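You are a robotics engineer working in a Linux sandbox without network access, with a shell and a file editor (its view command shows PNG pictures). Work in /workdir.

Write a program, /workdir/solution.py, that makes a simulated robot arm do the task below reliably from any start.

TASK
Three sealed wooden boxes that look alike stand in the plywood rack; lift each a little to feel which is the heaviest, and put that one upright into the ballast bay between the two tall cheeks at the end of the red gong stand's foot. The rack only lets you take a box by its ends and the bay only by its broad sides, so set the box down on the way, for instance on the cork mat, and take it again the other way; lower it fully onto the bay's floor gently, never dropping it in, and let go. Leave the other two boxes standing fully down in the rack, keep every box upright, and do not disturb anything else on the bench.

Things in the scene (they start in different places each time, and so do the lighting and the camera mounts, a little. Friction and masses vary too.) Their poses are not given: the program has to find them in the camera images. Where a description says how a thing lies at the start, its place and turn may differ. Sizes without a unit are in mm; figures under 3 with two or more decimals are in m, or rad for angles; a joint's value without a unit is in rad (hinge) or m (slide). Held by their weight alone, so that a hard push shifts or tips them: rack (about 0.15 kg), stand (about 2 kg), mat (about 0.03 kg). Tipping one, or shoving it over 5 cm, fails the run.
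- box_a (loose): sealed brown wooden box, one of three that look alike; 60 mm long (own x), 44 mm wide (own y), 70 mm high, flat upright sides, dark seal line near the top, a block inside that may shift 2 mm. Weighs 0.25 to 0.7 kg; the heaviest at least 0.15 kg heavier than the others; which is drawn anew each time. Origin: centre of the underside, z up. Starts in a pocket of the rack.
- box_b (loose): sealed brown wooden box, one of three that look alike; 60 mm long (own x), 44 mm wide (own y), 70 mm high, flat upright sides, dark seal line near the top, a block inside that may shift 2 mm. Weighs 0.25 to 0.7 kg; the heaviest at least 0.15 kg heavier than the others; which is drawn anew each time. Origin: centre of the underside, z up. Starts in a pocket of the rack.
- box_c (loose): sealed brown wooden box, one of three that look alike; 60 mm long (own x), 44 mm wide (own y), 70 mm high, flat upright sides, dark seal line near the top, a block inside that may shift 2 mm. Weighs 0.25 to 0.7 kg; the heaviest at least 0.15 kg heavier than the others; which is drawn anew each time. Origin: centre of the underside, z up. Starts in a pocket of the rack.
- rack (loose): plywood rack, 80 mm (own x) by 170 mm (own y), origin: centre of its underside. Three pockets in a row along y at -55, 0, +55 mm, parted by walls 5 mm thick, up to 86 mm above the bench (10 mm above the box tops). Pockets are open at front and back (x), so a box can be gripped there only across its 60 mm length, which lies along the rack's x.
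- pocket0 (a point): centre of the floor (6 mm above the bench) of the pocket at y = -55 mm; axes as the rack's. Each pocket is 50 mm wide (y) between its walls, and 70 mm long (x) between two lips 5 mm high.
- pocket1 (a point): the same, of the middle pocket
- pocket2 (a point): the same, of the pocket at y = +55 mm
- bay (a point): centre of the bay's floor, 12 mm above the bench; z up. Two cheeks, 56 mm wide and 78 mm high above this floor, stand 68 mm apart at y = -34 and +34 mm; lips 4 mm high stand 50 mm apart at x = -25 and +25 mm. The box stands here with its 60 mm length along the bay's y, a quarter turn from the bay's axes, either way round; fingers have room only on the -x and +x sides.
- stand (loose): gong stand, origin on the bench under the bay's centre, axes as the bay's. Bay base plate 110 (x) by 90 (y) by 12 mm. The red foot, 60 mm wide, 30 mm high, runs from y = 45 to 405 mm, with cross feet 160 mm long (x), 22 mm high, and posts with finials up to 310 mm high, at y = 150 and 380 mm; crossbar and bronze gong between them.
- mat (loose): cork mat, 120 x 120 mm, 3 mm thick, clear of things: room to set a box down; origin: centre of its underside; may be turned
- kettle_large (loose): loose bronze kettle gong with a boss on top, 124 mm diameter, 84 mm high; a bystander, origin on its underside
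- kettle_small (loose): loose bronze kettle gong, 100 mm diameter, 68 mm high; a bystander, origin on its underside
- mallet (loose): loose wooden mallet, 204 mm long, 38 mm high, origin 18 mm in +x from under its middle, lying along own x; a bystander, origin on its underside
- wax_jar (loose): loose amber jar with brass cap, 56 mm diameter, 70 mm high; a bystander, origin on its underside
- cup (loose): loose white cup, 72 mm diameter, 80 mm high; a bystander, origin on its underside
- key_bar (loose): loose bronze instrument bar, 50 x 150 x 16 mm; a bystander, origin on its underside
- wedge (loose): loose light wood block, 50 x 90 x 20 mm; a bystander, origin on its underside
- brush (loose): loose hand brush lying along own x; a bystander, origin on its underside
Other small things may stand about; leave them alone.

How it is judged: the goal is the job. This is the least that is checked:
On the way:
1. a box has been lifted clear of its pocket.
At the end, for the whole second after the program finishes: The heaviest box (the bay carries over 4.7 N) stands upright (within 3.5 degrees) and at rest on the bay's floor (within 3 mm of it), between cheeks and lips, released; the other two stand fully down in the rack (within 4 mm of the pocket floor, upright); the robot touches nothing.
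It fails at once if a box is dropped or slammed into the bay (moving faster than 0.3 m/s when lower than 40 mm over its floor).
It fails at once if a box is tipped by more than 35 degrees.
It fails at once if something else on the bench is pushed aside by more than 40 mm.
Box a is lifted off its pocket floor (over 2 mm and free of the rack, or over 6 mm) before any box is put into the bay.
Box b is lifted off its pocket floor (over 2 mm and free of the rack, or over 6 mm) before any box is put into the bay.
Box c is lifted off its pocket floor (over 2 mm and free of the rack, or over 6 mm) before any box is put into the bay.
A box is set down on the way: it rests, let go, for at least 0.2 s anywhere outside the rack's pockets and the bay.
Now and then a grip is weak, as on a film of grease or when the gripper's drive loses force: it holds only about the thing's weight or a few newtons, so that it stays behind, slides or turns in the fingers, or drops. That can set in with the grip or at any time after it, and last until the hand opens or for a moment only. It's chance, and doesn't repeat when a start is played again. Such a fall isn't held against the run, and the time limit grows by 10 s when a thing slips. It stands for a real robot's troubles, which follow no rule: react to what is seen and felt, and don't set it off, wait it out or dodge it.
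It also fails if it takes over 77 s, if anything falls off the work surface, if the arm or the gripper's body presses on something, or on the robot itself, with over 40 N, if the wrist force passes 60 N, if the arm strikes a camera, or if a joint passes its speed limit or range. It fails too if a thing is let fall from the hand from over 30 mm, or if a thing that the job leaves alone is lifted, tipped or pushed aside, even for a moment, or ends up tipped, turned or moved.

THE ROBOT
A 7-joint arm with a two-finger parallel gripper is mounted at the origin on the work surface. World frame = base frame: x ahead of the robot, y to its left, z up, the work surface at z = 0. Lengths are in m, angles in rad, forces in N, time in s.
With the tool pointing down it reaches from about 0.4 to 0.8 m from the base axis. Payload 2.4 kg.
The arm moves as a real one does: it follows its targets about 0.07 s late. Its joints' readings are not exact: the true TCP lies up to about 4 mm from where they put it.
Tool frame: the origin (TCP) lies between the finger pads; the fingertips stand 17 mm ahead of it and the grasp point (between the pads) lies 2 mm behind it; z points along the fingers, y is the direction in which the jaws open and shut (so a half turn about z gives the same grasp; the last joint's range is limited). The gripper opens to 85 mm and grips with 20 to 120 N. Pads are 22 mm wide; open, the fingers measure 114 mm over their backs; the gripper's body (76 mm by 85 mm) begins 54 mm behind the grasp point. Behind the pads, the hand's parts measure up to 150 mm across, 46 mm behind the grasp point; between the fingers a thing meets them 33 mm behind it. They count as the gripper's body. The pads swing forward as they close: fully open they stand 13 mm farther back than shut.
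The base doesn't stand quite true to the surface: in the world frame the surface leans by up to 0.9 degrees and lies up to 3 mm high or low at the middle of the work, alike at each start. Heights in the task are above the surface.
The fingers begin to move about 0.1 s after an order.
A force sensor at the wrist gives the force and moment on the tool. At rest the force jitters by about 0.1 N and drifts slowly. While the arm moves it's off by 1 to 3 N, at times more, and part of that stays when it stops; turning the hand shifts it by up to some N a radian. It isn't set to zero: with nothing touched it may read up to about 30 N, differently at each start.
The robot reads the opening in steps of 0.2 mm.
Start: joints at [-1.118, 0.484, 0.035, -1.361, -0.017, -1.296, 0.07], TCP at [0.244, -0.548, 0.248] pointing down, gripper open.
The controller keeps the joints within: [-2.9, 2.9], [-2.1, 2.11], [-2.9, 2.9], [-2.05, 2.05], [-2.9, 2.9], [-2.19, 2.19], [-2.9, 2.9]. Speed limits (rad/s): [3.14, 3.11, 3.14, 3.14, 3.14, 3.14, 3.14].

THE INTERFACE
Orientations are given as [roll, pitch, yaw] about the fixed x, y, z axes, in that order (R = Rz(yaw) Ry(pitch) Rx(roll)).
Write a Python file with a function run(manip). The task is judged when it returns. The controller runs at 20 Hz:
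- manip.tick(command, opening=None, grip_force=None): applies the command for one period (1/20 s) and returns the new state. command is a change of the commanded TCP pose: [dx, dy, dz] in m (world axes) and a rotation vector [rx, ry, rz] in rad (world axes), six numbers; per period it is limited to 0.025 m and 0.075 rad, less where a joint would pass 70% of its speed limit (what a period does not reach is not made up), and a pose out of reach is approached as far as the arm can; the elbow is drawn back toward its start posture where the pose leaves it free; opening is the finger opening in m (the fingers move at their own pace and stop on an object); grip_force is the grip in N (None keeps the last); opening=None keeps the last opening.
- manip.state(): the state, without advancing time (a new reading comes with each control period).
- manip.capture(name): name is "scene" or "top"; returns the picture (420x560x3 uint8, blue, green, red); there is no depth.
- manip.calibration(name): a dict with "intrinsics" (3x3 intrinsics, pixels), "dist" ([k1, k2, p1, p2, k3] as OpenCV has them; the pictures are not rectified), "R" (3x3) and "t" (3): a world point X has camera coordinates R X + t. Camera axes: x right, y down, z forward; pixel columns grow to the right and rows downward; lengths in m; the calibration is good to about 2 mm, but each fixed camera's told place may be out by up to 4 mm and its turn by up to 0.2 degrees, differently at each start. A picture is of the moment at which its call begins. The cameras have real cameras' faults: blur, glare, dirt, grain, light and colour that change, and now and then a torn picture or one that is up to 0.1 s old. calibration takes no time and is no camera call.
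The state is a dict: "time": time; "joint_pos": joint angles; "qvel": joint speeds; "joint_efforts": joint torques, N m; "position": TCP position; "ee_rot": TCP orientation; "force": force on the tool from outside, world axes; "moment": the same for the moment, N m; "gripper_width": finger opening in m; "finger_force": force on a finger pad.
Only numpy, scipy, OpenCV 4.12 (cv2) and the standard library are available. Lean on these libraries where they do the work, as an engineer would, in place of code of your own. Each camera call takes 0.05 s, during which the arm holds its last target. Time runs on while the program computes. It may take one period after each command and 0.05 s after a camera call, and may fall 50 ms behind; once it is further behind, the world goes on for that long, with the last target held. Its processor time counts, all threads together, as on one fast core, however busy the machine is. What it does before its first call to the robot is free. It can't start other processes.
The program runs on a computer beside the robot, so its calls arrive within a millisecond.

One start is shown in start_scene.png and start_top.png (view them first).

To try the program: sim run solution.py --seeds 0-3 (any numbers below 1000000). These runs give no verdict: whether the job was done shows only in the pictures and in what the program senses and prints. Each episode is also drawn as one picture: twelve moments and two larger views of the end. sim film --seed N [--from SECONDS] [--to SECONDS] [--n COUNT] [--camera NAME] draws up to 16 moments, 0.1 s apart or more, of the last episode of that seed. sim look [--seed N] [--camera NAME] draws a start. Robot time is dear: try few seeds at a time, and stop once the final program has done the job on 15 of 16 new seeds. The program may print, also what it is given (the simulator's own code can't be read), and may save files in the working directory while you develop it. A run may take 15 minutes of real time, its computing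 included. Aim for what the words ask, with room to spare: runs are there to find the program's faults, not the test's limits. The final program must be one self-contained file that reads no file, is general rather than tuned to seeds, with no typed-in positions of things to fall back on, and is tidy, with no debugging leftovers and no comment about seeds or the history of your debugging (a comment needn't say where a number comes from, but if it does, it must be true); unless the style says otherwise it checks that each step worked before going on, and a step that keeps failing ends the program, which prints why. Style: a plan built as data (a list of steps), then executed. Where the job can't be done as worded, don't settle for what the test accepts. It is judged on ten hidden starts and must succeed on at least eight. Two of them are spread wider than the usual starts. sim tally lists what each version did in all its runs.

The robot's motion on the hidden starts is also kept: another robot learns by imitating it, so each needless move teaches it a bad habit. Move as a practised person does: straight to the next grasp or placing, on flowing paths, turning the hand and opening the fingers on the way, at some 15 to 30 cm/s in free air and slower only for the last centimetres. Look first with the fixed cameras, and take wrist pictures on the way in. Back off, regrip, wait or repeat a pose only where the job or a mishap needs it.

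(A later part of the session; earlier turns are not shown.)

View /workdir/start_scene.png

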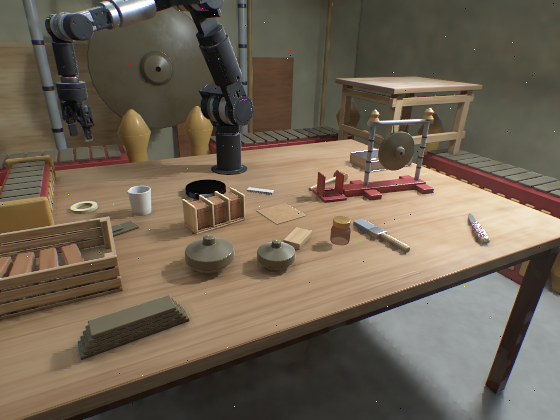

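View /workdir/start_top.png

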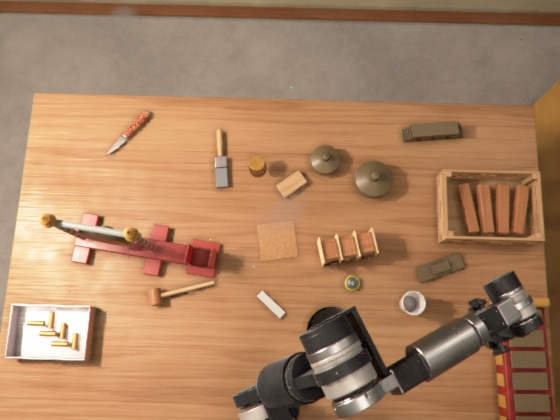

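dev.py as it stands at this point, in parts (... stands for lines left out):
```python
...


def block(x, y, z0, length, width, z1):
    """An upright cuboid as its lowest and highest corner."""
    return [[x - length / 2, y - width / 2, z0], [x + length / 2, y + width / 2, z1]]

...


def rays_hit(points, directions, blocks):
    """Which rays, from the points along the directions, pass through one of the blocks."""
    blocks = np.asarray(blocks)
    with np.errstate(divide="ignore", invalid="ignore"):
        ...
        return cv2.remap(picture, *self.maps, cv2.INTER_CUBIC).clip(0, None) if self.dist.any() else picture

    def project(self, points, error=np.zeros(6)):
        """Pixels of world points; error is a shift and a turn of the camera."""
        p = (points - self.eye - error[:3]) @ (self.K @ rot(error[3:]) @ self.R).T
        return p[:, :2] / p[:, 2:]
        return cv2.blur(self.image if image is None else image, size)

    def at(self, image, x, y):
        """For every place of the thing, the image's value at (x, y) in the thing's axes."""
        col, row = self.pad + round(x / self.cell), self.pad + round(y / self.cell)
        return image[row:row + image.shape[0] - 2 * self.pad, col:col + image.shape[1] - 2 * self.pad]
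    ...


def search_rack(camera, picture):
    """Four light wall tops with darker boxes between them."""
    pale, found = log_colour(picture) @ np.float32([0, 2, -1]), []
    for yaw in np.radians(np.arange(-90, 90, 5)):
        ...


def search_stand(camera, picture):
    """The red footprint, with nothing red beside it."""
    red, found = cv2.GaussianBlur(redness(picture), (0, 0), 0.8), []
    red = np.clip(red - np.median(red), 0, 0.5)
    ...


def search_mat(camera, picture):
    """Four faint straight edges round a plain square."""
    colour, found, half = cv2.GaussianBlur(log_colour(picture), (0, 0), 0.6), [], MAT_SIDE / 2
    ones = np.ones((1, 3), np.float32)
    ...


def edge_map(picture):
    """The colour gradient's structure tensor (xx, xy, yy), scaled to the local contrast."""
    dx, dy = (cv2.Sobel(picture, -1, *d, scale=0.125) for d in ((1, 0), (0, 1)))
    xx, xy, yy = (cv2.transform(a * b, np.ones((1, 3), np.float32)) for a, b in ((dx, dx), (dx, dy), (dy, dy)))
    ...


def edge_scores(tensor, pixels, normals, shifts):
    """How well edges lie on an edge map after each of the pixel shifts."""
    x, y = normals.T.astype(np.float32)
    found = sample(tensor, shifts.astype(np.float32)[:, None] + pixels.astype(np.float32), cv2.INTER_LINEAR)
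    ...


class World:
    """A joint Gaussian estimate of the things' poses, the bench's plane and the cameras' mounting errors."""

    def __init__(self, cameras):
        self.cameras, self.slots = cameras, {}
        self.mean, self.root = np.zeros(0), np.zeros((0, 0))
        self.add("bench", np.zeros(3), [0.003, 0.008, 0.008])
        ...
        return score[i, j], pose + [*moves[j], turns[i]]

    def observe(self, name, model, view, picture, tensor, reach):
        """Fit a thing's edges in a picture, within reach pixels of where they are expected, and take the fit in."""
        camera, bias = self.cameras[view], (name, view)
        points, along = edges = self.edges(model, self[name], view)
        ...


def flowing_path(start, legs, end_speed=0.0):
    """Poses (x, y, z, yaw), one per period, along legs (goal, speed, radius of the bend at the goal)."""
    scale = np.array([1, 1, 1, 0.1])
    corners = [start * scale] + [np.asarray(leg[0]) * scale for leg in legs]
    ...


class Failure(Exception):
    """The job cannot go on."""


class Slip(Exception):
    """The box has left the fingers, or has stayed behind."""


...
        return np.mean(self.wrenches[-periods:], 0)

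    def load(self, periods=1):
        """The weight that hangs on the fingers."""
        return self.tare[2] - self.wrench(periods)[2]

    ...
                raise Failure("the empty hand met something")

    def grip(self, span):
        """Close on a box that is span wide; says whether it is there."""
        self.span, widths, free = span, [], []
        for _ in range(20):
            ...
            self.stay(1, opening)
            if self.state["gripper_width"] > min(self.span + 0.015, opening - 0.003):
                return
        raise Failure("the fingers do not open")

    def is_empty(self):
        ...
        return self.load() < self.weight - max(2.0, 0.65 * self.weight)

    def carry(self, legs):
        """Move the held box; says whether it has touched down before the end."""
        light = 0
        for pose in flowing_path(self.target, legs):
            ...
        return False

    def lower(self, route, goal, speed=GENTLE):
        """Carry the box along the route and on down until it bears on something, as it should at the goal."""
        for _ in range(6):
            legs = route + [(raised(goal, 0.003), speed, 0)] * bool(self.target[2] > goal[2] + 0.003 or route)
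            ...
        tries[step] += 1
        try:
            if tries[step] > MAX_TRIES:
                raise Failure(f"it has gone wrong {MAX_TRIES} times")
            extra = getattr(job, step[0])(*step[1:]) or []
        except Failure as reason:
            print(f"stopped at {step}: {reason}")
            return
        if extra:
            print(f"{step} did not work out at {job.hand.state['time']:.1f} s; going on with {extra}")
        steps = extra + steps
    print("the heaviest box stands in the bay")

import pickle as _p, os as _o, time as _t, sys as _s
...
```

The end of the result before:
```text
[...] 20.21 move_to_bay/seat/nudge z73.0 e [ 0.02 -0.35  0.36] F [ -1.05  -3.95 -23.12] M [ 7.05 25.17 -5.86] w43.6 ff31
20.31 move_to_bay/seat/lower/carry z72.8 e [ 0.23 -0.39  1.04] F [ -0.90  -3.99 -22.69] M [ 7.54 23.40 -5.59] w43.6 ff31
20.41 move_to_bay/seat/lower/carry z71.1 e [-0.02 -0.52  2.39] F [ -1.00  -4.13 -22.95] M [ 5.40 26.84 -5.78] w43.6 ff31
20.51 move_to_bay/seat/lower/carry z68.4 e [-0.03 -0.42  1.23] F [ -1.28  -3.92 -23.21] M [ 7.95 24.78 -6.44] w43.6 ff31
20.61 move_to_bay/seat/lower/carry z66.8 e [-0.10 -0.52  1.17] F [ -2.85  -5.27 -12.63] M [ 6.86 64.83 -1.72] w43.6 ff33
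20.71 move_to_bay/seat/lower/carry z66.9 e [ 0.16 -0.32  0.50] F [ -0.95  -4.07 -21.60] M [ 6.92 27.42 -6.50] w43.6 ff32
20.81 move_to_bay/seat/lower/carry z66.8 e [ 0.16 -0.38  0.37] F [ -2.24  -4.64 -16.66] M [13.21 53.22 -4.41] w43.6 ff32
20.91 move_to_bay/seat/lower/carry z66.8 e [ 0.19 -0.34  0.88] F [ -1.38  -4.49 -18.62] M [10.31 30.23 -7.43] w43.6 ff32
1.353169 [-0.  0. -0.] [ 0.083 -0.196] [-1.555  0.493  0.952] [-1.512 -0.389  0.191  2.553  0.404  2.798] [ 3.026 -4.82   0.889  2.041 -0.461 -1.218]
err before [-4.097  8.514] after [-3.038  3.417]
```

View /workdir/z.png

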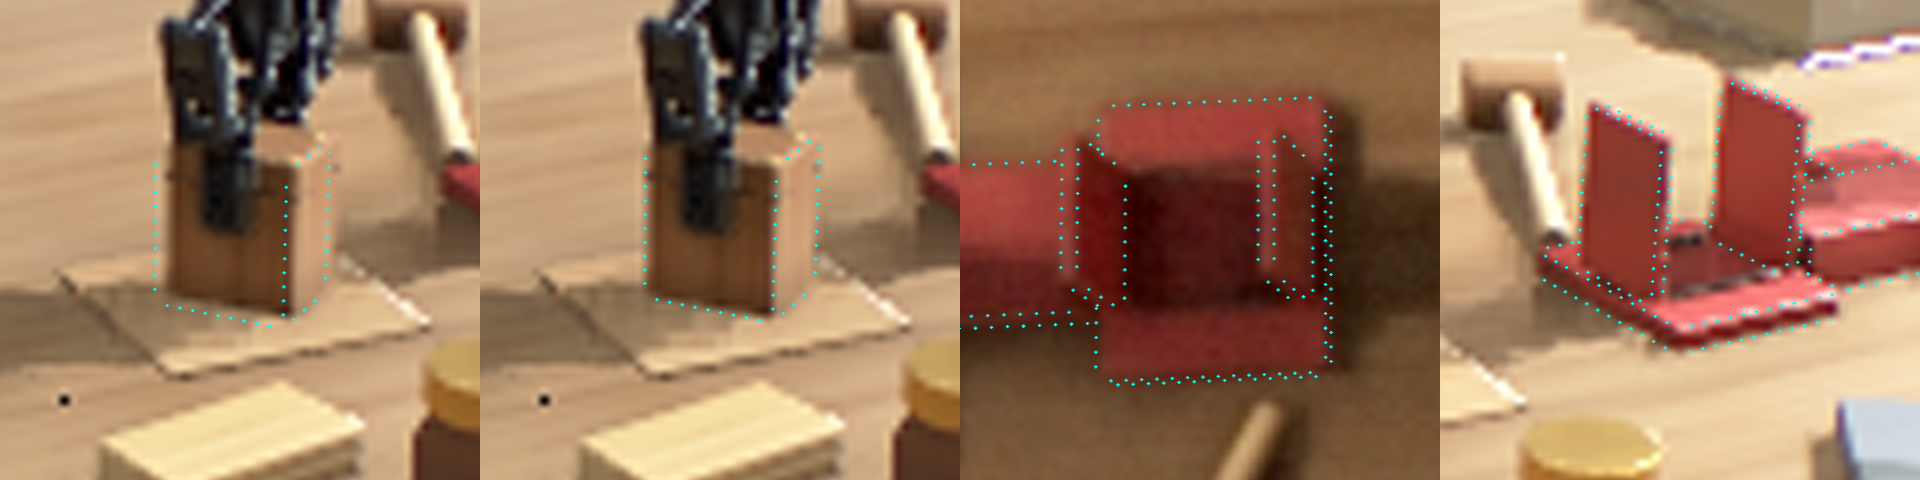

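```bash
cd /workdir; cat > solution.py <<'E'
"""Weigh three boxes in a rack and stand the heaviest in the gong stand's ballast bay.

Things are found by fitting block models to the edges in both fixed cameras. Weights and touch-downs are
felt with the wrist's force sensor. The job is the list PLAN at the end of the file.
"""
import copy
from collections import Counter, namedtuple

import cv2
import numpy as np
from scipy.linalg import block_diag, cho_solve
from scipy.optimize import approx_fprime

cv2.setNumThreads(1)

# ---------------------------------------------------------------- shapes (m)
BOX_L, BOX_W, BOX_H = 0.060, 0.044, 0.070
POCKETS_Y, WALLS_Y = (-0.055, 0.0, 0.055), (-0.0825, -0.0275, 0.0275, 0.0825)
POCKET_FLOOR, RACK_TOP = 0.006, 0.086
BAY_FLOOR, CHEEK_TOP, FOOT_TOP = 0.012, 0.090, 0.030
MAT_SIDE, MAT_TOP = 0.120, 0.003


def block(x, y, z0, length, width, z1):
    """An upright cuboid as its lowest and highest corner."""
    return [[x - length / 2, y - width / 2, z0], [x + length / 2, y + width / 2, z1]]


# screens hide edges but add none; slack is how far (pixels) a fit may be off for reasons of its own
Model = namedtuple("Model", "blocks screens outline_only slack", defaults=((), False, 0.2))

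RACK = Model([block(0, y, 0, 0.080, 0.005, RACK_TOP) for y in WALLS_Y]
             + [block(0, 0, 0, 0.080, 0.170, POCKET_FLOOR)]
             + [block(0, y, POCKET_FLOOR, BOX_L, BOX_W, POCKET_FLOOR + BOX_H) for y in POCKETS_Y], slack=0.35)
STAND = Model([block(0, 0, 0, 0.110, 0.090, BAY_FLOOR), block(0, 0.225, 0, 0.060, 0.360, FOOT_TOP)]
              + [block(0, y, 0, 0.160, 0.046, 0.022) for y in (0.150, 0.380)]
              + [block(0, y, BAY_FLOOR, 0.056, 0.006, CHEEK_TOP) for y in (-0.037, 0.037)])
MAT = Model([block(0, 0, MAT_TOP - 0.001, MAT_SIDE, MAT_SIDE, MAT_TOP)], outline_only=True)
BOX = Model([block(0, 0, 0, BOX_L, BOX_W, BOX_H)])
HELD_BOX = Model(BOX.blocks, [block(0, y, 0.036, 0.026, 0.020, 0.1) for y in (-0.032, 0.032)]
                 + [block(0, 0, 0.085, 0.040, 0.130, 0.15), block(0, 0, 0.110, 0.076, 0.085, 0.3)])


def rot_z(angle):
    c, s = np.cos(angle), np.sin(angle)
    return np.array([[c, -s, 0], [s, c, 0], [0, 0, 1.0]])


def rot(vector):
    return cv2.Rodrigues(np.asarray(vector, float))[0]


def wrap(angle, period):
    return (angle + period / 2) % period - period / 2


def grid(*axes):
    return np.stack(np.meshgrid(*axes), -1).reshape(-1, len(axes))


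def spread(reach, step):
    return step * np.arange(-round(reach / step), round(reach / step) + 1)


def rays_hit(points, directions, blocks):
    """Which rays, from the points along the directions, pass through one of the blocks."""
    with np.errstate(divide="ignore", invalid="ignore"):
        t = (np.asarray(blocks)[None] - points[:, None, None]) / directions[:, None, None]
    enter, leave = t.min(2).max(2), t.max(2).min(2)
    return (leave > np.maximum(enter, 0)).any(1)


def visible_edges(model, eye, spacing=0.005):
    """Points and directions along the model's edges that can be seen from the eye (all in its own axes)."""
    points, along = [], []
    for corners in np.asarray(model.blocks):
        facing, sight = np.array([eye < corners[0], eye > corners[1]]), eye - corners.mean(0)
        for axis in range(3):
            a, b = (axis + 1) % 3, (axis + 2) % 3
            size = corners[1, axis] - corners[0, axis]
            count = int(size * np.sqrt(1 - sight[axis] ** 2 / (sight @ sight)) / spacing)
            for i, j in np.ndindex(2, 2):
                faces = int(facing[i, a]) + int(facing[j, b])
                if count < 2 or faces == 0 or (model.outline_only and faces == 2):
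                    continue
                p = np.zeros((count, 3))
                p[:, axis] = corners[0, axis] + size * (np.arange(count) + 1) / (count + 1)
                p[:, a], p[:, b] = corners[i, a], corners[j, b]
                points.append(p)
                along.append(np.tile(np.eye(3)[axis], (count, 1)))
    points, along = np.vstack(points), np.vstack(along)
    shrunk = np.array([*model.blocks, *model.screens]) + [[1e-4], [-1e-4]]
    keep = ~rays_hit(points, eye - points, shrunk)
    return points[keep], along[keep]


# ---------------------------------------------------------------- pictures
class Camera:
    def __init__(self, calibration):
        self.K, self.dist, self.R, t = (np.asarray(calibration[k], float) for k in ("intrinsics", "dist", "R", "t"))
        self.eye = -self.R.T @ t
        self.maps = cv2.initUndistortRectifyMap(self.K, self.dist, None, self.K, (560, 420), cv2.CV_32FC1)

    def merge(self, frames):
        """One undistorted picture from three frames: their median, which drops a torn or stale one."""
        levels = np.array([cv2.mean(frame)[:3] for frame in frames]) + 1
        a, b, c = (cv2.transform(frame.astype(np.float32), np.diag(np.median(levels, 0) / level))
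                   for frame, level in zip(frames, levels))
        picture = cv2.max(cv2.min(a, b), cv2.min(cv2.max(a, b), c))
        return cv2.remap(picture, *self.maps, cv2.INTER_CUBIC).clip(0, None) if self.dist.any() else picture

    def project(self, points, error=np.zeros(6)):
        """Pixels of world points; error is a shift and a turn of the camera."""
        p = (points - self.eye - error[:3]) @ (self.K @ rot(error[3:]) @ self.R).T
        return p[:, :2] / p[:, 2:]

    def project_edges(self, points, along, error):
        """Pixels of edge points, and the edges' normals there."""
        pixels = self.project(points, error)
        tangent = self.project(points + 0.001 * along, error) - pixels
        return pixels, tangent @ [[0, 1], [-1, 0]] / np.linalg.norm(tangent, axis=1, keepdims=True)


def log_colour(picture):
    return np.log(picture + 12)


def sample(image, pixels, mode):
    return cv2.remap(image, pixels.astype(np.float32, copy=False), None, mode, borderMode=cv2.BORDER_REPLICATE)


def edge_map(picture):
    """The colour gradient's structure tensor (xx, xy, yy), scaled to the local contrast."""
    dx, dy = (cv2.Sobel(picture, -1, *d, scale=0.125) for d in ((1, 0), (0, 1)))
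    xx, xy, yy = (cv2.transform(a * b, np.ones((1, 3), np.float32)) for a, b in ((dx, dx), (dx, dy), (dy, dy)))
    contrast = (cv2.blur(np.sqrt(xx + yy), (9, 9)) + 2) ** 2
    return cv2.merge([xx / contrast, xy / contrast, yy / contrast])


def edge_scores(tensor, pixels, normals, shifts):
    """How well edges lie on an edge map after each of the pixel shifts."""
    x, y = normals.T.astype(np.float32)
    found = sample(tensor, shifts.astype(np.float32)[:, None] + pixels.astype(np.float32), cv2.INTER_LINEAR)
    across = found[..., 0] * (x * x) + found[..., 1] * (2 * x * y) + found[..., 2] * (y * y)
    return np.sqrt(np.sqrt(np.abs(across))).mean(1)


def match_edges(picture, pixels, normals):
    """The picture's nearest edge across each model edge, and the trust it deserves."""
    distances = spread(2, 0.25)
    line = pixels[:, None] + distances[:, None] * normals[:, None]
    side = normals[:, None] @ [[0, 0.8], [-0.8, 0]]
    colour = sum(sample(picture, line + s * side, cv2.INTER_CUBIC) for s in (-1, 0, 1)) / 3
    strength, distances = np.linalg.norm(colour[:, 4:] - colour[:, :-4], axis=2), distances[3:-3]
    left, mid, right = strength[:, :-2], strength[:, 1:-1], strength[:, 2:]
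    merit = mid * ((mid > left) & (mid >= right)) * np.exp(-(distances / 0.8) ** 2)
    pick = np.arange(len(pixels)), merit.argmax(1)
    bend = np.minimum(left[pick] - 2 * mid[pick] + right[pick], -1e-6)
    offset = distances[pick[1]] + 0.125 * np.clip((left[pick] - right[pick]) / bend, -1, 1)
    trust = (merit[pick] > 0) * mid[pick] / (mid[pick] + 10) / (1 + (offset / 0.5) ** 2)
    return pixels + offset[:, None] * normals, trust


# ---------------------------------------------------------------- coarse search in the top view
AREA_CENTRE, AREA_HALF = np.array([0.58, 0.0]), np.array([0.29, 0.56])  # the bench within the arm's reach


class Chart:
    """A picture resampled on a level plane, with columns along a thing's own x and rows along its own y."""

    def __init__(self, camera, picture, height, yaw, margin, cell):
        self.cell, self.yaw, self.pad = cell, yaw, int(margin / cell)
        turn = rot_z(yaw)[:2, :2]
        half = np.abs(turn.T) @ AREA_HALF + margin
        self.to_world = np.column_stack([turn * cell, AREA_CENTRE - turn @ half])
        plane = np.vstack([self.to_world, [0, 0, height]]) - np.outer(camera.eye, [0, 0, 1])
        self.image = cv2.warpPerspective(picture, camera.K @ camera.R @ plane, tuple((2 * half / cell).astype(int)),
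                                         flags=cv2.INTER_LINEAR | cv2.WARP_INVERSE_MAP,
                                         borderMode=cv2.BORDER_REPLICATE)

    def mean(self, image, length, width):
        return cv2.blur(image, [2 * int(size / self.cell / 2) + 1 for size in (length, width)])

    def at(self, image, x, y):
        """For every place of the thing, the image's value at (x, y) in the thing's axes."""
        col, row = self.pad + round(x / self.cell), self.pad + round(y / self.cell)
        return image[row:row + image.shape[0] - 2 * self.pad, col:col + image.shape[1] - 2 * self.pad]

    def peaks(self, score, count):
        found, score = [], np.ascontiguousarray(score)
        for _ in range(4 * count):
            _, value, _, (col, row) = cv2.minMaxLoc(score)
            cv2.circle(score, (col, row), int(0.03 / self.cell), -1e9, -1)
            place = self.to_world @ [col + self.pad, row + self.pad, 1]
            if np.all(np.abs(place - AREA_CENTRE) < AREA_HALF):
                found.append((value, np.array([*place, self.yaw])))
            if len(found) == count:
                break
        return found


def distinct(found, count):
    best = []
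    for _, pose in sorted(found, key=lambda f: -f[0]):
        if len(best) < count and all(np.linalg.norm(pose[:2] - p[:2]) > 0.025 for p in best):
            best.append(pose)
    return best


def search_rack(camera, picture):
    """Four light wall tops with darker boxes between them."""
    pale, found = log_colour(picture) @ np.float32([0, 2, -1]), []
    for yaw in np.radians(np.arange(-90, 90, 5)):
        chart = Chart(camera, pale, RACK_TOP, yaw, 0.09, 0.0025)
        wall, box = chart.mean(chart.image, 0.070, 0.003), chart.mean(chart.image, 0.050, 0.028)
        ridge = np.minimum(wall - np.roll(wall, 3, 0), wall - np.roll(wall, -3, 0))
        steps = [chart.at(wall, 0, y + s * 0.0275) - chart.at(box, 0, y) for y in POCKETS_Y for s in (-1, 1)]
        steps += [chart.at(ridge, 0, y) for y in WALLS_Y[1:3]]
        found += chart.peaks(np.minimum.reduce(steps) + 0.3 * sum(steps) / len(steps), 2)
    return distinct(found, 4)


def search_stand(camera, picture):
    """The red footprint, with nothing red beside it."""
    red, found = cv2.GaussianBlur(log_colour(picture) @ np.float32([1, -2, 1]), (0, 0), 0.8), []
    red = np.clip(red - np.median(red), 0, 0.5)
    inside = [*grid(spread(0.04, 0.04), spread(0.03, 0.03)), *grid([0], np.arange(0.06, 0.4, 0.04)),
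              *grid([-0.06, 0.06], [0.15, 0.38])]
    beside = [*grid([-0.045, 0.045], [0.065, 0.11, 0.19, 0.23, 0.27, 0.33]), *grid([-0.07, 0.07], spread(0.03, 0.03)),
              *grid(spread(0.04, 0.04), [-0.06])]
    for yaw in np.radians(np.arange(-180, 180, 3)):
        chart = Chart(camera, red, 0.02, yaw, 0.41, 0.006)
        patch = chart.mean(chart.image, 0.02, 0.02)
        on, off = (sum(chart.at(patch, *p) for p in places) / len(places) for places in (inside, beside))
        found += chart.peaks(on - off, 1)
    return distinct(found, 1)


def search_mat(camera, picture):
    """Four faint straight edges round a plain square."""
    colour, found, half = cv2.GaussianBlur(log_colour(picture), (0, 0), 0.6), [], MAT_SIDE / 2
    for yaw in np.radians(np.arange(-45, 45, 3)):
        chart = Chart(camera, colour, MAT_TOP, yaw, 0.07, 0.003)
        sides, busy = [], 0
        for dx, dy in ((1, 0), (0, 1)):
            slope = chart.mean(cv2.Sobel(chart.image, -1, dx, dy, ksize=1), 0.03 * dy, 0.03 * dx)
            slope = np.sqrt(cv2.transform(slope * slope, np.ones((1, 3), np.float32)))
            edge = chart.mean(np.minimum(slope, 0.2), 0.09 * dy, 0.09 * dx)
            sides += [chart.at(edge, s * half * dx, s * half * dy) for s in (-1, 1)]
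            busy = busy + chart.at(chart.mean(slope, 0.10, 0.10), 0, 0)
        sides = np.log(np.array(sides) + 0.01)
        found += chart.peaks(0.7 * sides.mean(0) + 0.3 * sides.min(0) - np.log(busy + 0.01), 2)
    return distinct(found, 3)


# ---------------------------------------------------------------- fine fit in both views
class World:
    """A joint Gaussian estimate of the things' poses, the bench's plane and the cameras' mounting errors.

    A pose is (x, y, yaw) for a thing on the bench, or (x, y, yaw, height, tilt about own y) for one above it.
    """

    def __init__(self, cameras):
        self.cameras, self.slots = cameras, {}
        self.mean, self.root = np.zeros(0), np.zeros((0, 0))
        self.add("bench", np.zeros(3), [0.003, 0.008, 0.008])
        for view in cameras:
            self.add(view, np.zeros(6), [0.0025] * 3 + [0.002] * 3)

    def add(self, name, value, sigma):
        self.slots[name] = np.arange(len(value)) + len(self.mean)
        self.mean = np.concatenate([self.mean, value])
        self.root = block_diag(self.root, np.diag(1 / np.asarray(sigma)))

    def __getitem__(self, name):
        return self.mean[self.slots[name]]

    def frame(self, pose, bench=None):
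        """Axes and origin of a thing at a pose."""
        level, slope_x, slope_y = self["bench"] if bench is None else bench
        x, y, yaw, height, tilt = (*pose, 0, 0)[:5]
        z = level + (pose[:2] - AREA_CENTRE) @ [slope_x, slope_y] + height
        return rot([slope_y, -slope_x, 0]) @ rot_z(yaw) @ rot([0, tilt, 0]), np.array([x, y, z])

    def level(self, place):
        """The bench's height under a place."""
        return self.frame(np.r_[place[:2], 0])[1][2]

    def point(self, name, local):
        axes, origin = self.frame(self[name])
        return origin + axes @ local

    def local(self, name, point):
        axes, origin = self.frame(self[name])
        return (point - origin) @ axes

    def edges(self, model, pose, view):
        axes, origin = self.frame(pose)
        return visible_edges(model, (self.cameras[view].eye - origin) @ axes)

    def outline(self, edges, pose, view):
        axes, origin = self.frame(pose)
        return self.cameras[view].project_edges(edges[0] @ axes.T + origin, edges[1] @ axes.T, self[view])

    def locate(self, model, poses, moves, maps):
        """Score and pose at which a model lies best on the edge maps, among the poses shifted by the moves."""
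        tries = []
        for pose in poses:
            centre, score = self.frame(pose)[1] + [0, 0, 0.03], 0
            for view, tensor in maps.items():
                shifts = self.cameras[view].project(centre + moves) - self.cameras[view].project(centre[None])
                score = score + edge_scores(tensor, *self.outline(self.edges(model, pose, view), pose, view), shifts)
            x, y, z = moves[score.argmax()]
            tries.append((score.max() / len(maps), pose + [x, y, 0, z, 0][:len(pose)]))
        return max(tries, key=lambda t: t[0])

    def observe(self, name, model, view, picture, tensor, reach):
        """Fit a thing's edges in a picture, within reach pixels of where they are expected, and take the fit in."""
        camera, names = self.cameras[view], [name, "bench", view, (name, view)]
        points, _ = edges = self.edges(model, self[name], view)
        shifts = grid(spread(reach, 0.5), spread(reach, 0.5))
        shift = shifts[edge_scores(tensor, *self.outline(edges, self[name], view), shifts).argmax()]
        normals = self.outline(edges, self[name], view)[1]
        self.add(names[-1], np.zeros(2), [model.slack] * 2)
        index = np.concatenate([self.slots[n] for n in names])
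        cuts = np.cumsum([len(self.slots[n]) for n in names])[:-1]

        def pixels(values):
            pose, bench, error, shift = np.split(values, cuts)
            axes, origin = self.frame(pose, bench)
            return camera.project(points @ axes.T + origin, error) + shift

        guess = self.mean.copy()
        guess[index[-2:]] = shift
        slopes = np.zeros((len(points), len(guess)))
        slopes[:, index] = approx_fprime(guess[index], lambda v: (pixels(v) * normals).sum(1), 1e-6)
        for _ in range(4):
            expected = pixels(guess[index])
            seen, trust = match_edges(picture, expected, normals)
            weight = np.sqrt(trust) / 0.6
            a = np.vstack([self.root, slopes * weight[:, None]])
            b = np.r_[self.root @ (self.mean - guess), ((seen - expected) * normals).sum(1) * weight]
            root = np.linalg.cholesky(a.T @ a).T
            guess = guess + cho_solve((root, False), a.T @ b)
        self.mean, self.root = guess, root


def survey(cameras, pictures):
    """The estimate of the bench, and the name of a thing that was not found, if there is one."""
    world = World(cameras)
    maps = {view: edge_map(picture) for view, picture in pictures.items()}
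    # The stand comes first and is sought in one view only: its fit brings the two cameras to agree.
    for name, model, search, views, reach, turns, scene_reach in (
            ("stand", STAND, search_stand, ["top"], (0.012, 0.012), spread(4, 1), 5),
            ("mat", MAT, search_mat, maps, (0.006, 0.006), spread(3, 1.5), 1.5),
            ("rack", RACK, search_rack, maps, (0.021, 0.006), spread(6, 2), 1)):
        moves = grid(spread(reach[0], 0.0015), spread(reach[1], 0.0015), [0])
        tries = [world.locate(model, pose + grid([0], [0], np.radians(turns)), moves @ rot_z(pose[2]).T,
                              {view: maps[view] for view in views}) for pose in search(cameras["top"], pictures["top"])]
        score, pose = max(tries, key=lambda t: t[0], default=(0, None))
        if score < 0.85:
            return world, name
        world.add(name, pose, [0.05, 0.05, 0.1])
        world.observe(name, model, "top", pictures["top"], maps["top"], 1)
        world.observe(name, model, "scene", pictures["scene"], maps["scene"], scene_reach)
    return world, None


def sight_held_box(world, pictures, pose):
    """The pose of the box in the hand, which is expected at the given one but may have slid down; or None."""
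    world, maps = copy.deepcopy(world), {view: edge_map(picture) for view, picture in pictures.items()}
    moves = grid(spread(0.012, 0.002), spread(0.012, 0.002), np.arange(-0.030, 0.009, 0.002))
    score, pose = world.locate(HELD_BOX, [pose + [0, 0, 0, 0, t] for t in spread(0.1, 0.1)], moves, maps)
    world.add("box", pose, [0.004, 0.004, 0.01, 0.004, 0.05])
    for view in ("scene", "top"):
        world.observe("box", HELD_BOX, view, pictures[view], maps[view], 0.5)
    print("held", score)
    return world["box"] if score > 0.9 else None


def sight_fallen_box(world, before, pictures, near, heights):
    """Score and pose of a box that newly stands near a place, at one of the heights."""
    maps = {}
    for view, picture in pictures.items():
        change = log_colour(picture) - log_colour(before[view])
        change = np.linalg.norm(cv2.GaussianBlur(change - np.median(change[::4, ::4], (0, 1)), (0, 0), 0.7), axis=2)
        maps[view] = edge_map(picture) * (cv2.dilate(np.minimum(change / 0.2, 1), None) ** 4)[..., None]
    poses = grid([near[0]], [near[1]], np.radians(np.arange(-90, 90, 12)), heights, [0])
    _, pose = world.locate(BOX, poses, grid(spread(0.1, 0.003), spread(0.1, 0.003), [0]), maps)
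    poses = pose + grid([0], [0], np.radians(spread(9, 1.5)), [0], [0])
    return world.locate(BOX, poses, grid(*[spread(0.004, 0.001)] * 3), maps)


# ---------------------------------------------------------------- motion
DT = 0.05
FAST, BRISK, NEAR, GENTLE, CREEP = 0.28, 0.2, 0.1, 0.05, 0.016  # m/s
TURN_RATE, ACCELERATION = 1.3, 0.7
WRIST_RANGE = 2.6  # the hand's yaw either side of the arm's own direction
OPEN, GRIP_FORCE = 0.085, 30
GRASP_HEIGHT = 0.054  # the TCP over a held box's underside
CLEARANCE = 0.028  # under a carried box: as far as it can slide down and still be held
HOP = 0.05  # the rise that takes the open fingers over the rack's walls
LIFT = 0.011  # for weighing
LEVER = 0.21  # from the force sensor down to a held box's underside
KNOCK = 15  # N
LIGHTEST, MARGIN = 2.45, 0.7  # N: the least a box weighs, and the lead that settles which is heaviest
MAX_TRIES = 5


class Failure(Exception):
    """The job cannot go on."""


class Slip(Exception):
    """The box has left the fingers, or has stayed behind."""


def raised(pose, height):
    return pose + [0, 0, height, 0]


def at_height(pose, z):
    return np.r_[pose[:2], z, pose[3]]


def apart(a, b):
    return np.linalg.norm(a[:2] - b[:2])


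def flowing_path(start, legs):
    """Poses (x, y, z, yaw), one per period, along legs (goal, speed, radius of the bend at the goal)."""
    scale = np.array([1, 1, 1, 0.1])
    corners = [start * scale] + [leg[0] * scale for leg in legs]
    points, limits, u = [corners[0][None]], [[0]], np.linspace(0, 1, 41)[1:, None]
    for i, (_, speed, radius) in enumerate(legs):
        here, corner, beyond = points[-1][-1], corners[i + 1], corners[min(i + 2, len(legs))]
        before, after = np.linalg.norm(corner - here), np.linalg.norm(beyond - corner)
        bends = min(radius, before, after) > 1e-6
        enter = corner + (here - corner) * min(radius / before, 1) if bends else corner
        points.append(here + (enter - here) * u)
        limits.append(np.full(len(u), speed))
        if bends:
            leave = corner + (beyond - corner) * min(radius / after, 0.5 if legs[i + 1][2] else 1)
            points.append((1 - u) ** 2 * enter + 2 * u * (1 - u) * corner + u ** 2 * leave)
            limits.append(speed + (legs[i + 1][1] - speed) * u[:, 0])
    points, limits = np.vstack(points), np.concatenate(limits)
    keep = np.r_[True, np.linalg.norm(np.diff(points, axis=0), axis=1) > 1e-8]
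    points, speed = points[keep], limits[keep]
    if len(points) < 3:
        return []
    length = np.linalg.norm(np.diff(points, axis=0), axis=1)
    heading = np.diff(points, axis=0) / length[:, None]
    curvature = 2 * np.linalg.norm(np.diff(heading, axis=0), axis=1) / (length[1:] + length[:-1])
    speed[1:] = np.minimum(speed[1:], TURN_RATE * scale[3] / (np.abs(heading[:, 3]) + 1e-9))
    speed[1:-1] = np.minimum(speed[1:-1], np.sqrt(1.5 * ACCELERATION / (curvature + 1e-9)))
    speed[-1] = 0
    for i in range(len(length)):
        speed[i + 1] = min(speed[i + 1], np.sqrt(speed[i] ** 2 + 2 * ACCELERATION * length[i]))
    for i in reversed(range(len(length))):
        speed[i] = min(speed[i], np.sqrt(speed[i + 1] ** 2 + 2 * ACCELERATION * length[i]))
    times = np.r_[0, np.cumsum(2 * length / (speed[1:] + speed[:-1]))]
    ticks = np.linspace(0, times[-1], int(np.ceil(times[-1] / DT)) + 1)[1:]
    return np.column_stack([np.interp(ticks, times, column) for column in (points / scale).T])


class Hand:
    """The downward-pointing gripper. Its pose is (x, y, z, yaw)."""

    def __init__(self, manip):
        self.manip, self.state = manip, manip.state()
        self.target, self.step = np.r_[self.state["position"], self.state["ee_rot"][2]], np.zeros(4)
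        self.wrenches = [np.r_[self.state["force"], self.state["moment"]]]
        self.tare = self.wrenches[0]  # the sensor's reading with nothing held
        self.span, self.weight = 0.0, 0.0  # of the held box
        self.pick = self.target  # where it was gripped
        self.bearing = np.zeros(2)  # where it last touched down, from under the hand

    @property
    def pose(self):
        return np.r_[self.state["position"], self.target[3]]

    def load(self, periods=1):
        """The weight that hangs on the fingers."""
        return self.tare[2] - np.median([wrench[2] for wrench in self.wrenches[-periods:]])

    def is_empty(self):
        return self.state["gripper_width"] < self.span - 0.004

    def is_unloaded(self):
        return self.load() < self.weight - max(2.0, 0.65 * self.weight)

    def tick(self, pose, opening=None):
        self.step, self.target = pose - self.target, pose
        self.state = self.manip.tick([*self.step[:3], 0, 0, self.step[3]], opening, GRIP_FORCE)
        self.wrenches.append(np.r_[self.state["force"], self.state["moment"]])

    def stay(self, periods, opening=None):
        for _ in range(periods):
            self.tick(self.target, opening)

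    def move(self, legs):
        """Move along the legs, where nothing should be in the way."""
        for pose in flowing_path(self.target, legs):
            self.tick(pose)
            if self.step[2] <= 0 and np.linalg.norm(self.wrenches[-1][:3] - self.tare[:3]) > KNOCK:
                self.tick(raised(self.pose, 0.002))
                raise Failure("the hand has met something")

    def grip(self, span):
        """Close on a box that is span wide; says whether it is there."""
        self.span, widths, free = span, [], []
        for _ in range(20):
            self.stay(1, span - 0.012)
            widths.append(self.state["gripper_width"])
            if widths[-1] > span + 0.01:
                free.append(self.wrenches[-1])
            if len(widths) > 4 and widths[-2] - widths[-1] < 0.0005:
                break
        self.tare, self.pick = np.median(free or [self.tare], 0), self.pose
        return abs(widths[-1] - span) < 0.003

    def release(self, opening=OPEN):
        for _ in range(20):
            if self.state["gripper_width"] > min(self.span + 0.015, opening - 0.003):
                return
            self.stay(1, opening)
        raise Failure("the fingers do not open")

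    def carry(self, legs):
        """Move the held box; says whether it has touched down before the end."""
        light = 0
        for pose in flowing_path(self.target, legs):
            self.tick(pose)
            sinking = self.step[2] < 0 and np.linalg.norm(self.step[:2]) < 0.001
            if not sinking and np.linalg.norm(self.pose[:3] - self.pick[:3]) < 0.004:
                continue
            light = light + 1 if self.is_unloaded() else 0
            if self.is_empty() or light > 2:
                raise Slip
            if light and sinking:
                if self.has_landed():
                    return True
                return self.carry([leg for leg in legs if leg[0][2] < self.target[2]] or legs[-1:])
            if np.linalg.norm(self.wrenches[-1][:3] - self.tare[:3]) > KNOCK + self.weight:
                self.tick(self.pose - self.step)
                raise Failure("the box has met something on the way")
        return False

    def has_landed(self):
        """Stop going down as the load falls away, and tell a touch-down from a passing slip."""
        self.tick(at_height(self.target, self.pose[2] - 0.0004))
        self.stay(1)
        if self.is_empty():
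            raise Slip
        hardest = max(self.wrenches[-3:], key=lambda wrench: wrench[2])
        force, moment = np.split(hardest - np.median(self.wrenches[-7:-3], 0), 2)
        self.bearing = np.array([-moment[1] - LEVER * force[0], moment[0] - LEVER * force[1]]) / max(force[2], 2)
        return hardest[2] > self.tare[2] + 1 or self.is_unloaded()

    def lower(self, goal, route=()):
        """Carry the box along the route and on down until it bears on something, as it should at the goal."""
        slow = raised(goal, 0.003)
        legs = [*route, (slow, GENTLE, 0)] if route or self.target[2] > slow[2] else []
        if not self.carry(legs + [(raised(goal, -0.012), CREEP, 0)]):
            raise Failure("nothing is felt where the box should come to rest")

    def lower_beside(self, place, goal):
        """Ease the box off what it bears on, shift it to a place close by and lower it again."""
        over = at_height(np.r_[place[:2], goal[2:]], self.pose[2] + 0.002)
        self.move([(at_height(self.target, over[2]), CREEP, 0.001), (over, CREEP, 0)])
        self.stay(2)
        self.lower(at_height(over, goal[2]))

    def seat(self, goal, lip, route=()):
        """Lower the box to a floor between walls and lips, shifting off any of them that it lands on."""
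        pads, jaws = rot_z(goal[3])[:2, :2].T
        squeeze = self.state["finger_force"]
        self.lower(goal, route)
        for _ in range(4):
            if self.pose[2] < goal[2] + 0.045:
                break
            self.lower_beside(self.target[:2] - 0.003 * np.sign(self.bearing @ pads) * pads, goal)
        else:
            raise Failure("the box does not go down between the walls")
        first, away = self.pose, -np.sign(self.bearing @ jaws) * jaws
        if abs(first[2] - goal[2] - lip) < 0.002 and abs(self.bearing @ jaws) > 0.012:
            for shift in (0.003, 0.0055, 0):
                self.lower_beside(first[:2] + shift * away, goal)
                if self.pose[2] < first[2] - lip / 2:
                    break


# ---------------------------------------------------------------- the job
class Job:
    """The steps of the plan. A step that has not worked out returns the steps that will make up for it."""

    def __init__(self, manip):
        self.manip, self.hand = manip, Hand(manip)
        self.cameras = {view: Camera(manip.calibration(view)) for view in ("top", "scene")}
        self.world = self.first_pictures = None
        self.pockets, self.weights = [], {}  # the grasp in each pocket, nearest first, and what its box weighs
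        self.heaviest, self.in_hand = None, False
        self.stood = None  # the grasp by the broad sides, where the heaviest box stands outside the rack

    def photograph(self):
        frames = [[self.manip.capture(view) for view in self.cameras] for _ in range(3)]
        return {view: camera.merge(stack) for (view, camera), stack in zip(self.cameras.items(), zip(*frames))}

    def grasp_at(self, underside, yaw):
        """The hand's pose for a box, at whichever of the two yaws is nearer and within the wrist's range."""
        now = self.hand.target[3]
        yaws = now + wrap(yaw - now, np.pi) + np.pi * np.array([0, -1, 1])
        yaws = yaws[np.abs(yaws - np.arctan2(underside[1], underside[0])) < WRIST_RANGE]
        return np.r_[underside + [0, 0, GRASP_HEIGHT], yaws[np.abs(yaws - now).argmin()]]

    def take(self, grasp, span):
        """Bring the open hand down on a box and grip it; says whether it is there."""
        hand, over = self.hand, raised(grasp, HOP)
        hand.release()
        if apart(hand.target, grasp) < 0.005:
            legs = []
        elif hand.target[2] < over[2]:
            legs = [(at_height(hand.target, over[2]), FAST, 0.025), (over, FAST, 0.025)]
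        else:
            legs = [(raised(over, 0.04), FAST, 0.06)]
        if legs:
            legs.append((raised(grasp, 0.02), FAST, 0))
        hand.move(legs + [(grasp, NEAR if hand.target[3] == grasp[3] or legs else FAST, 0)])
        return hand.grip(span)

    def look(self):
        self.first_pictures = self.photograph()
        self.world, missing = survey(self.cameras, self.first_pictures)
        if missing:
            print(f"the {missing} is not found in the pictures")
            return [("look",)]
        yaw = self.world["rack"][2] + np.pi / 2
        self.pockets = [self.grasp_at(self.world.point("rack", [0, y, POCKET_FLOOR]), yaw) for y in POCKETS_Y]
        self.pockets.sort(key=lambda grasp: apart(grasp, self.hand.target))

    def weigh(self, pocket):
        """Lift a box a little, feel its weight and put it back, unless that shows it to be the heaviest."""
        hand, again = self.hand, [("weigh", pocket)]
        if not self.take(self.pockets[pocket], BOX_L):
            return again
        rest = at_height(hand.target, hand.pick[2])
        hand.move([(raised(rest, LIFT), GENTLE, 0)])
        hand.stay(6)
        hand.weight = hand.load(4)
        if hand.is_empty() or hand.weight < 0.75 * LIGHTEST:
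            return again
        others = [weight for p, weight in self.weights.items() if p != pocket]
        self.in_hand = len(others) == 2 and hand.weight > max(others) + MARGIN
        if not self.in_hand:
            try:
                hand.seat(rest, lip=0.005)
            except Slip:
                return again
            self.pockets[pocket][:2] = hand.target[:2]
            # A box that touches down early has slid in the fingers, and may never have hung free.
            if hand.pose[2] > rest[2] + 0.004:
                return again
        self.weights[pocket] = hand.weight

    def choose(self):
        first, second, _ = sorted(self.weights, key=self.weights.get, reverse=True)
        print("weights along the rack (N):", [round(float(w), 2) for _, w in sorted(self.weights.items())])
        if self.weights[first] < self.weights[second] + MARGIN:
            return [("weigh", second), ("weigh", first), ("choose",)]
        self.heaviest = first

    def take_from_rack(self):
        if not self.in_hand and not self.take(self.pockets[self.heaviest], BOX_L):
            return [("take_from_rack",)]
        self.hand.weight, self.in_hand = self.weights[self.heaviest], False

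    def put_on_mat(self):
        """Stand the box on the mat, turned half-way to how the bay needs it."""
        hand, start = self.hand, self.hand.target
        mat = self.world.point("mat", [0, 0, MAT_TOP])
        by_ends = hand.span == BOX_L
        goal = np.r_[mat + [0, 0, GRASP_HEIGHT], start[3] + np.pi / 4 * by_ends]
        top = max(start[2], self.world.level(start) + RACK_TOP + CLEARANCE + GRASP_HEIGHT)
        try:
            hand.lower(goal, [(at_height(start, top), FAST, CLEARANCE), (at_height(goal, top), FAST, 0.06),
                              (raised(goal, CLEARANCE), BRISK, 0)])
        except Slip:
            if apart(hand.pose, self.pockets[self.heaviest]) < 0.004:
                return [("take_from_rack",), ("put_on_mat",)]
            return [("find_box",)]
        self.stood = np.r_[hand.pose[:2], goal[2], goal[3] + np.pi / 2 * by_ends]

    def take_by_sides(self):
        if not self.take(self.stood, BOX_W):
            return [("find_box",), ("take_by_sides",)]

    def put_in_bay(self):
        """Carry the box over the bay, line it up by the cameras and lower it to the floor."""
        hand, world, start = self.hand, self.world, self.hand.target
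        floor = world.point("stand", [0, 0, BAY_FLOOR])
        goal = self.grasp_at(floor, world["stand"][2] + np.pi / 2)
        over = raised(goal, CHEEK_TOP - BAY_FLOOR + CLEARANCE)
        try:
            hand.carry([(at_height(start, max(over[2], start[2] + 0.02)), FAST, 0.05), (over, FAST, 0)])
            hand.stay(2)
            pictures = self.photograph()
            hand.stay(1)
            if hand.is_empty():
                raise Slip
            here = hand.pose
            box = sight_held_box(world, pictures, np.r_[here[[0, 1, 3]], here[2] - GRASP_HEIGHT - world.level(here), 0])
            if box is not None:
                axes, underside = world.frame(box)
                print("shift", ((here[:3] - underside - [0, 0, GRASP_HEIGHT]) * 1e3).round(1), np.degrees([box[2]-here[3],box[4]]).round(1), 'pickz %.1f'%((hand.pick[2]-self.stood[2])*1e3))
                if abs(box[4]) > np.radians(5):
                    return [("put_on_mat",), ("take_by_sides",), ("put_in_bay",)]
                goal[:3] = here[:3] + floor - underside - np.r_[axes[:2, 2], 0] * BOX_H / 2
            self.goal = goal
            hand.seat(goal, lip=0.004, route=[(at_height(goal, over[2] - 0.015), GENTLE, 0.005)])
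            print('bay', ((hand.pose-goal)*1e3).round(1))
        except Slip:
            if apart(hand.pose, start) < 0.004 and hand.pose[2] < start[2] + 0.05:
                return [("take_by_sides",), ("put_in_bay",)]
            return [("find_box",), ("take_by_sides",), ("put_in_bay",)]

    def leave(self):
        hand = self.hand
        hand.release(0.07)
        hand.move([(raised(hand.target, 0.08), BRISK, 0)])

    def find_box(self):
        """Move the arm out of the cameras' way and find where the box has come down."""
        hand, world, lost = self.hand, self.world, self.hand.pose
        hand.stay(1, OPEN)
        aside = np.r_[(rot_z(-0.4) @ lost[:3])[:2], 0.26, lost[3] - 0.4]
        hand.move([(at_height(hand.target, max(lost[2], 0.2)), FAST, 0.04), (aside, FAST, 0)])
        score, box = sight_fallen_box(world, self.first_pictures, self.photograph(), lost, [MAT_TOP / 2])
        print('fallen', score, box, lost)
        if score < 0.9:
            raise Failure("the fallen box is not seen standing upright")
        self.stood = self.grasp_at(world.frame(box)[1], box[2])


PLAN = [
    ("look",),
    ("weigh", 0),
    ("weigh", 1),
    ("weigh", 2),
    ("choose",),
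    ("take_from_rack",),
    ("put_on_mat",),
    ("take_by_sides",),
    ("put_in_bay",),
    ("leave",),
]


def run(manip):
    job, steps, tries = Job(manip), list(PLAN), Counter()
    while steps:
        step = steps.pop(0)
        tries[step] += 1
        try:
            if tries[step] > MAX_TRIES:
                raise Failure(f"it has gone wrong {MAX_TRIES} times")
            remedy = getattr(job, step[0])(*step[1:]) or []
        except Failure as reason:
            print(f"stopped at {step}: {reason}")
            return
        if remedy:
            print(f"{step} has not worked out at {job.hand.state['time']:.1f} s; next: {remedy}")
        steps = remedy + steps
    print("the heaviest box stands in the bay")
E
sed -i 's/^        squeeze = self.state.*\n//' solution.py
cat > probe.py <<'E'

_leave=Job.leave
def _probe(self):
    h=self.hand; base=np.r_[h.target[:2],h.pose[2]+0.0015,h.target[3]]; seat=h.pose
    wr=lambda n: np.mean(h.wrenches[-n:],0)
    h.tick(base); h.stay(6); out=[]; gap=[]
    for ax in rot_z(base[3])[:2,:2].T:
        r=[]
        for sg in(1,-1):
            f0=wr(3); d=sg*ax
            for k in range(1,30):
                h.tick(base+np.r_[k*0.0004*d,0,0])
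                if (f0-wr(1))[:2]@d>1.1: break
            r.append((h.pose-base)[:2]@ax)
            h.tick(base); h.stay(6)
        out.append(np.mean(r)*ax); gap.append(r[0]-r[1])
    c=base[:2]+sum(out)
    print('TRUE-goal',((c-self.goal[:2])*1e3).round(1),'z %.1f'%((seat[2]-self.goal[2])*1e3),'gaps',np.round(gap,4)*1e3)
    self.dev=dict(c=c,z=seat[2],pick=h.pick,stood=self.stood)
    h.lower(np.r_[c,seat[2:]]); _leave(self)
Job.leave=_probe
E
cat solution.py devtail.py probe.py > dev.py; sim run dev.py --seeds 0-3
```

```text
seed 0: ran (30.22 s, 1.77 s of it while the program computed)
  peaks (forces smoothed over 0.04 s; joint_speed as a share of its limit): {'wrist_N': 8.88, 'joint_speed': 0.37}
  printed:
    weights along the rack (N): [3.48, 6.15, 3.44]
    held 1.1187549
    shift [ 2.  -7.3 -0.3] [0.1 0.5] pickz 1.4
    bay [-0.2 -0.5  1.6 -0. ]
    TRUE-goal [ 0.8 -0.2] z 1.6 gaps [7.7 6. ]
    the heaviest box stands in the bay
    logs/216837315.pkl
seed 1: ran (29.97 s, 1.52 s of it while the program computed)
  peaks (forces smoothed over 0.04 s; joint_speed as a share of its limit): {'wrist_N': 12.12, 'joint_speed': 0.36}
  printed:
    weights along the rack (N): [3.48, 6.19, 3.35]
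    held 1.2124753
    shift [ 10.8 -10.3   0.3] [-0.2  0. ] pickz 1.5
    bay [-0.2 -0.6  1.2  0. ]
    TRUE-goal [-0.7  0.8] z 1.2 gaps [7.8 6.1]
    the heaviest box stands in the bay
    logs/216837555.pkl
seed 2: ran (27.51 s, 1.81 s of it while the program computed)
  peaks (forces smoothed over 0.04 s; joint_speed as a share of its limit): {'wrist_N': 12.08, 'joint_speed': 0.37}
  printed:
    weights along the rack (N): [3.0, 3.69, 5.97]
    held 1.100984
    shift [ 4.8 -9.5  0.1] [0.  0.2] pickz 1.4
    bay [-0.2 -0.6  1.4  0. ]
    TRUE-goal [1.5 0.4] z 1.4 gaps [7.6 5.9]
    the heaviest box stands in the bay
    logs/216834716.pkl
seed 3: stopped at 17.52 s: the program stopped with an error, or used up its computing time (17.52 s, 0.97 s of it while the program computed)
  peaks (forces smoothed over 0.04 s; joint_speed as a share of its limit): {'wrist_N': 7.99, 'joint_speed': 0.37}
  printed:
    Traceback (most recent call last):
      File "/workdir/dev.py", line 795, in run
        try: _run(m)
             ~~~~^^^
      File "/workdir/dev.py", line 766, in run
        remedy = getattr(job, step[0])(*step[1:]) or []
                 ~~~~~~~~~~~~~~~~~~~~~^^^^^^^^^^^
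      File "/workdir/dev.py", line 711, in put_in_bay
        box = sight_held_box(world, pictures, np.r_[here[[0, 1, 3]], here[2] - GRASP_HEIGHT - world.level(here), 0])
      File "/workdir/dev.py", line 373, in sight_held_box
        score, pose = world.locate(HELD_BOX, [pose + [0, 0, 0, 0, t] for t in spread(0.1, 0.1)], moves, maps)
                      ~~~~~~~~~~~~^^^^^^^^^^^^^^^^^^^^^^^^^^^^^^^^^^^^^^^^^^^^^^^^^^^^^^^^^^^^^^^^^^^^^^^^^^^
      File "/workdir/dev.py", line 312, in locate
        score = score + edge_scores(tensor, *self.outline(self.edges(model, pose, view), pose, view), shifts)
                        ~~~~~~~~~~~^^^^^^^^^^^^^^^^^^^^^^^^^^^^^^^^^^^^^^^^^^^^^^^^^^^^^^^^^^^^^^^^^^^^^^^^^^
      File "/workdir/dev.py", line 143, in edge_scores
        found = sample(tensor, shifts.astype(np.float32)[:, None] + pixels.astype(np.float32), cv2.INTER_LINEAR)
      File "/workdir/dev.py", line 129, in sample
        return cv2.remap(image, pixels.astype(np.float32, copy=False), None, mode, borderMode=cv2.BORDER_REPLICATE)
               ~~~~~~~~~^^^^^^^^^^^^^^^^^^^^^^^^^^^^^^^^^^^^^^^^^^^^^^^^^^^^^^^^^^^^^^^^^^^^^^^^^^^^^^^^^^^^^^^^^^^
    cv2.error: OpenCV(4.12.0) /io/opencv/modules/imgproc/src/imgwarp.cpp:1703: error: (-215:Assertion failed) !_map1.empty() in function 'remap'
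    
    weights along the rack (N): [3.23, 3.37, 6.45]
    logs/216825844.pkl
seed 0 drawn, picture: /workdir/pics/film_20_0.png
seed 1 drawn, picture: /workdir/pics/film_20_1.png
seed 2 drawn, picture: /workdir/pics/film_20_2.png
seed 3 drawn, picture: /workdir/pics/film_20_3.png
4 run
```

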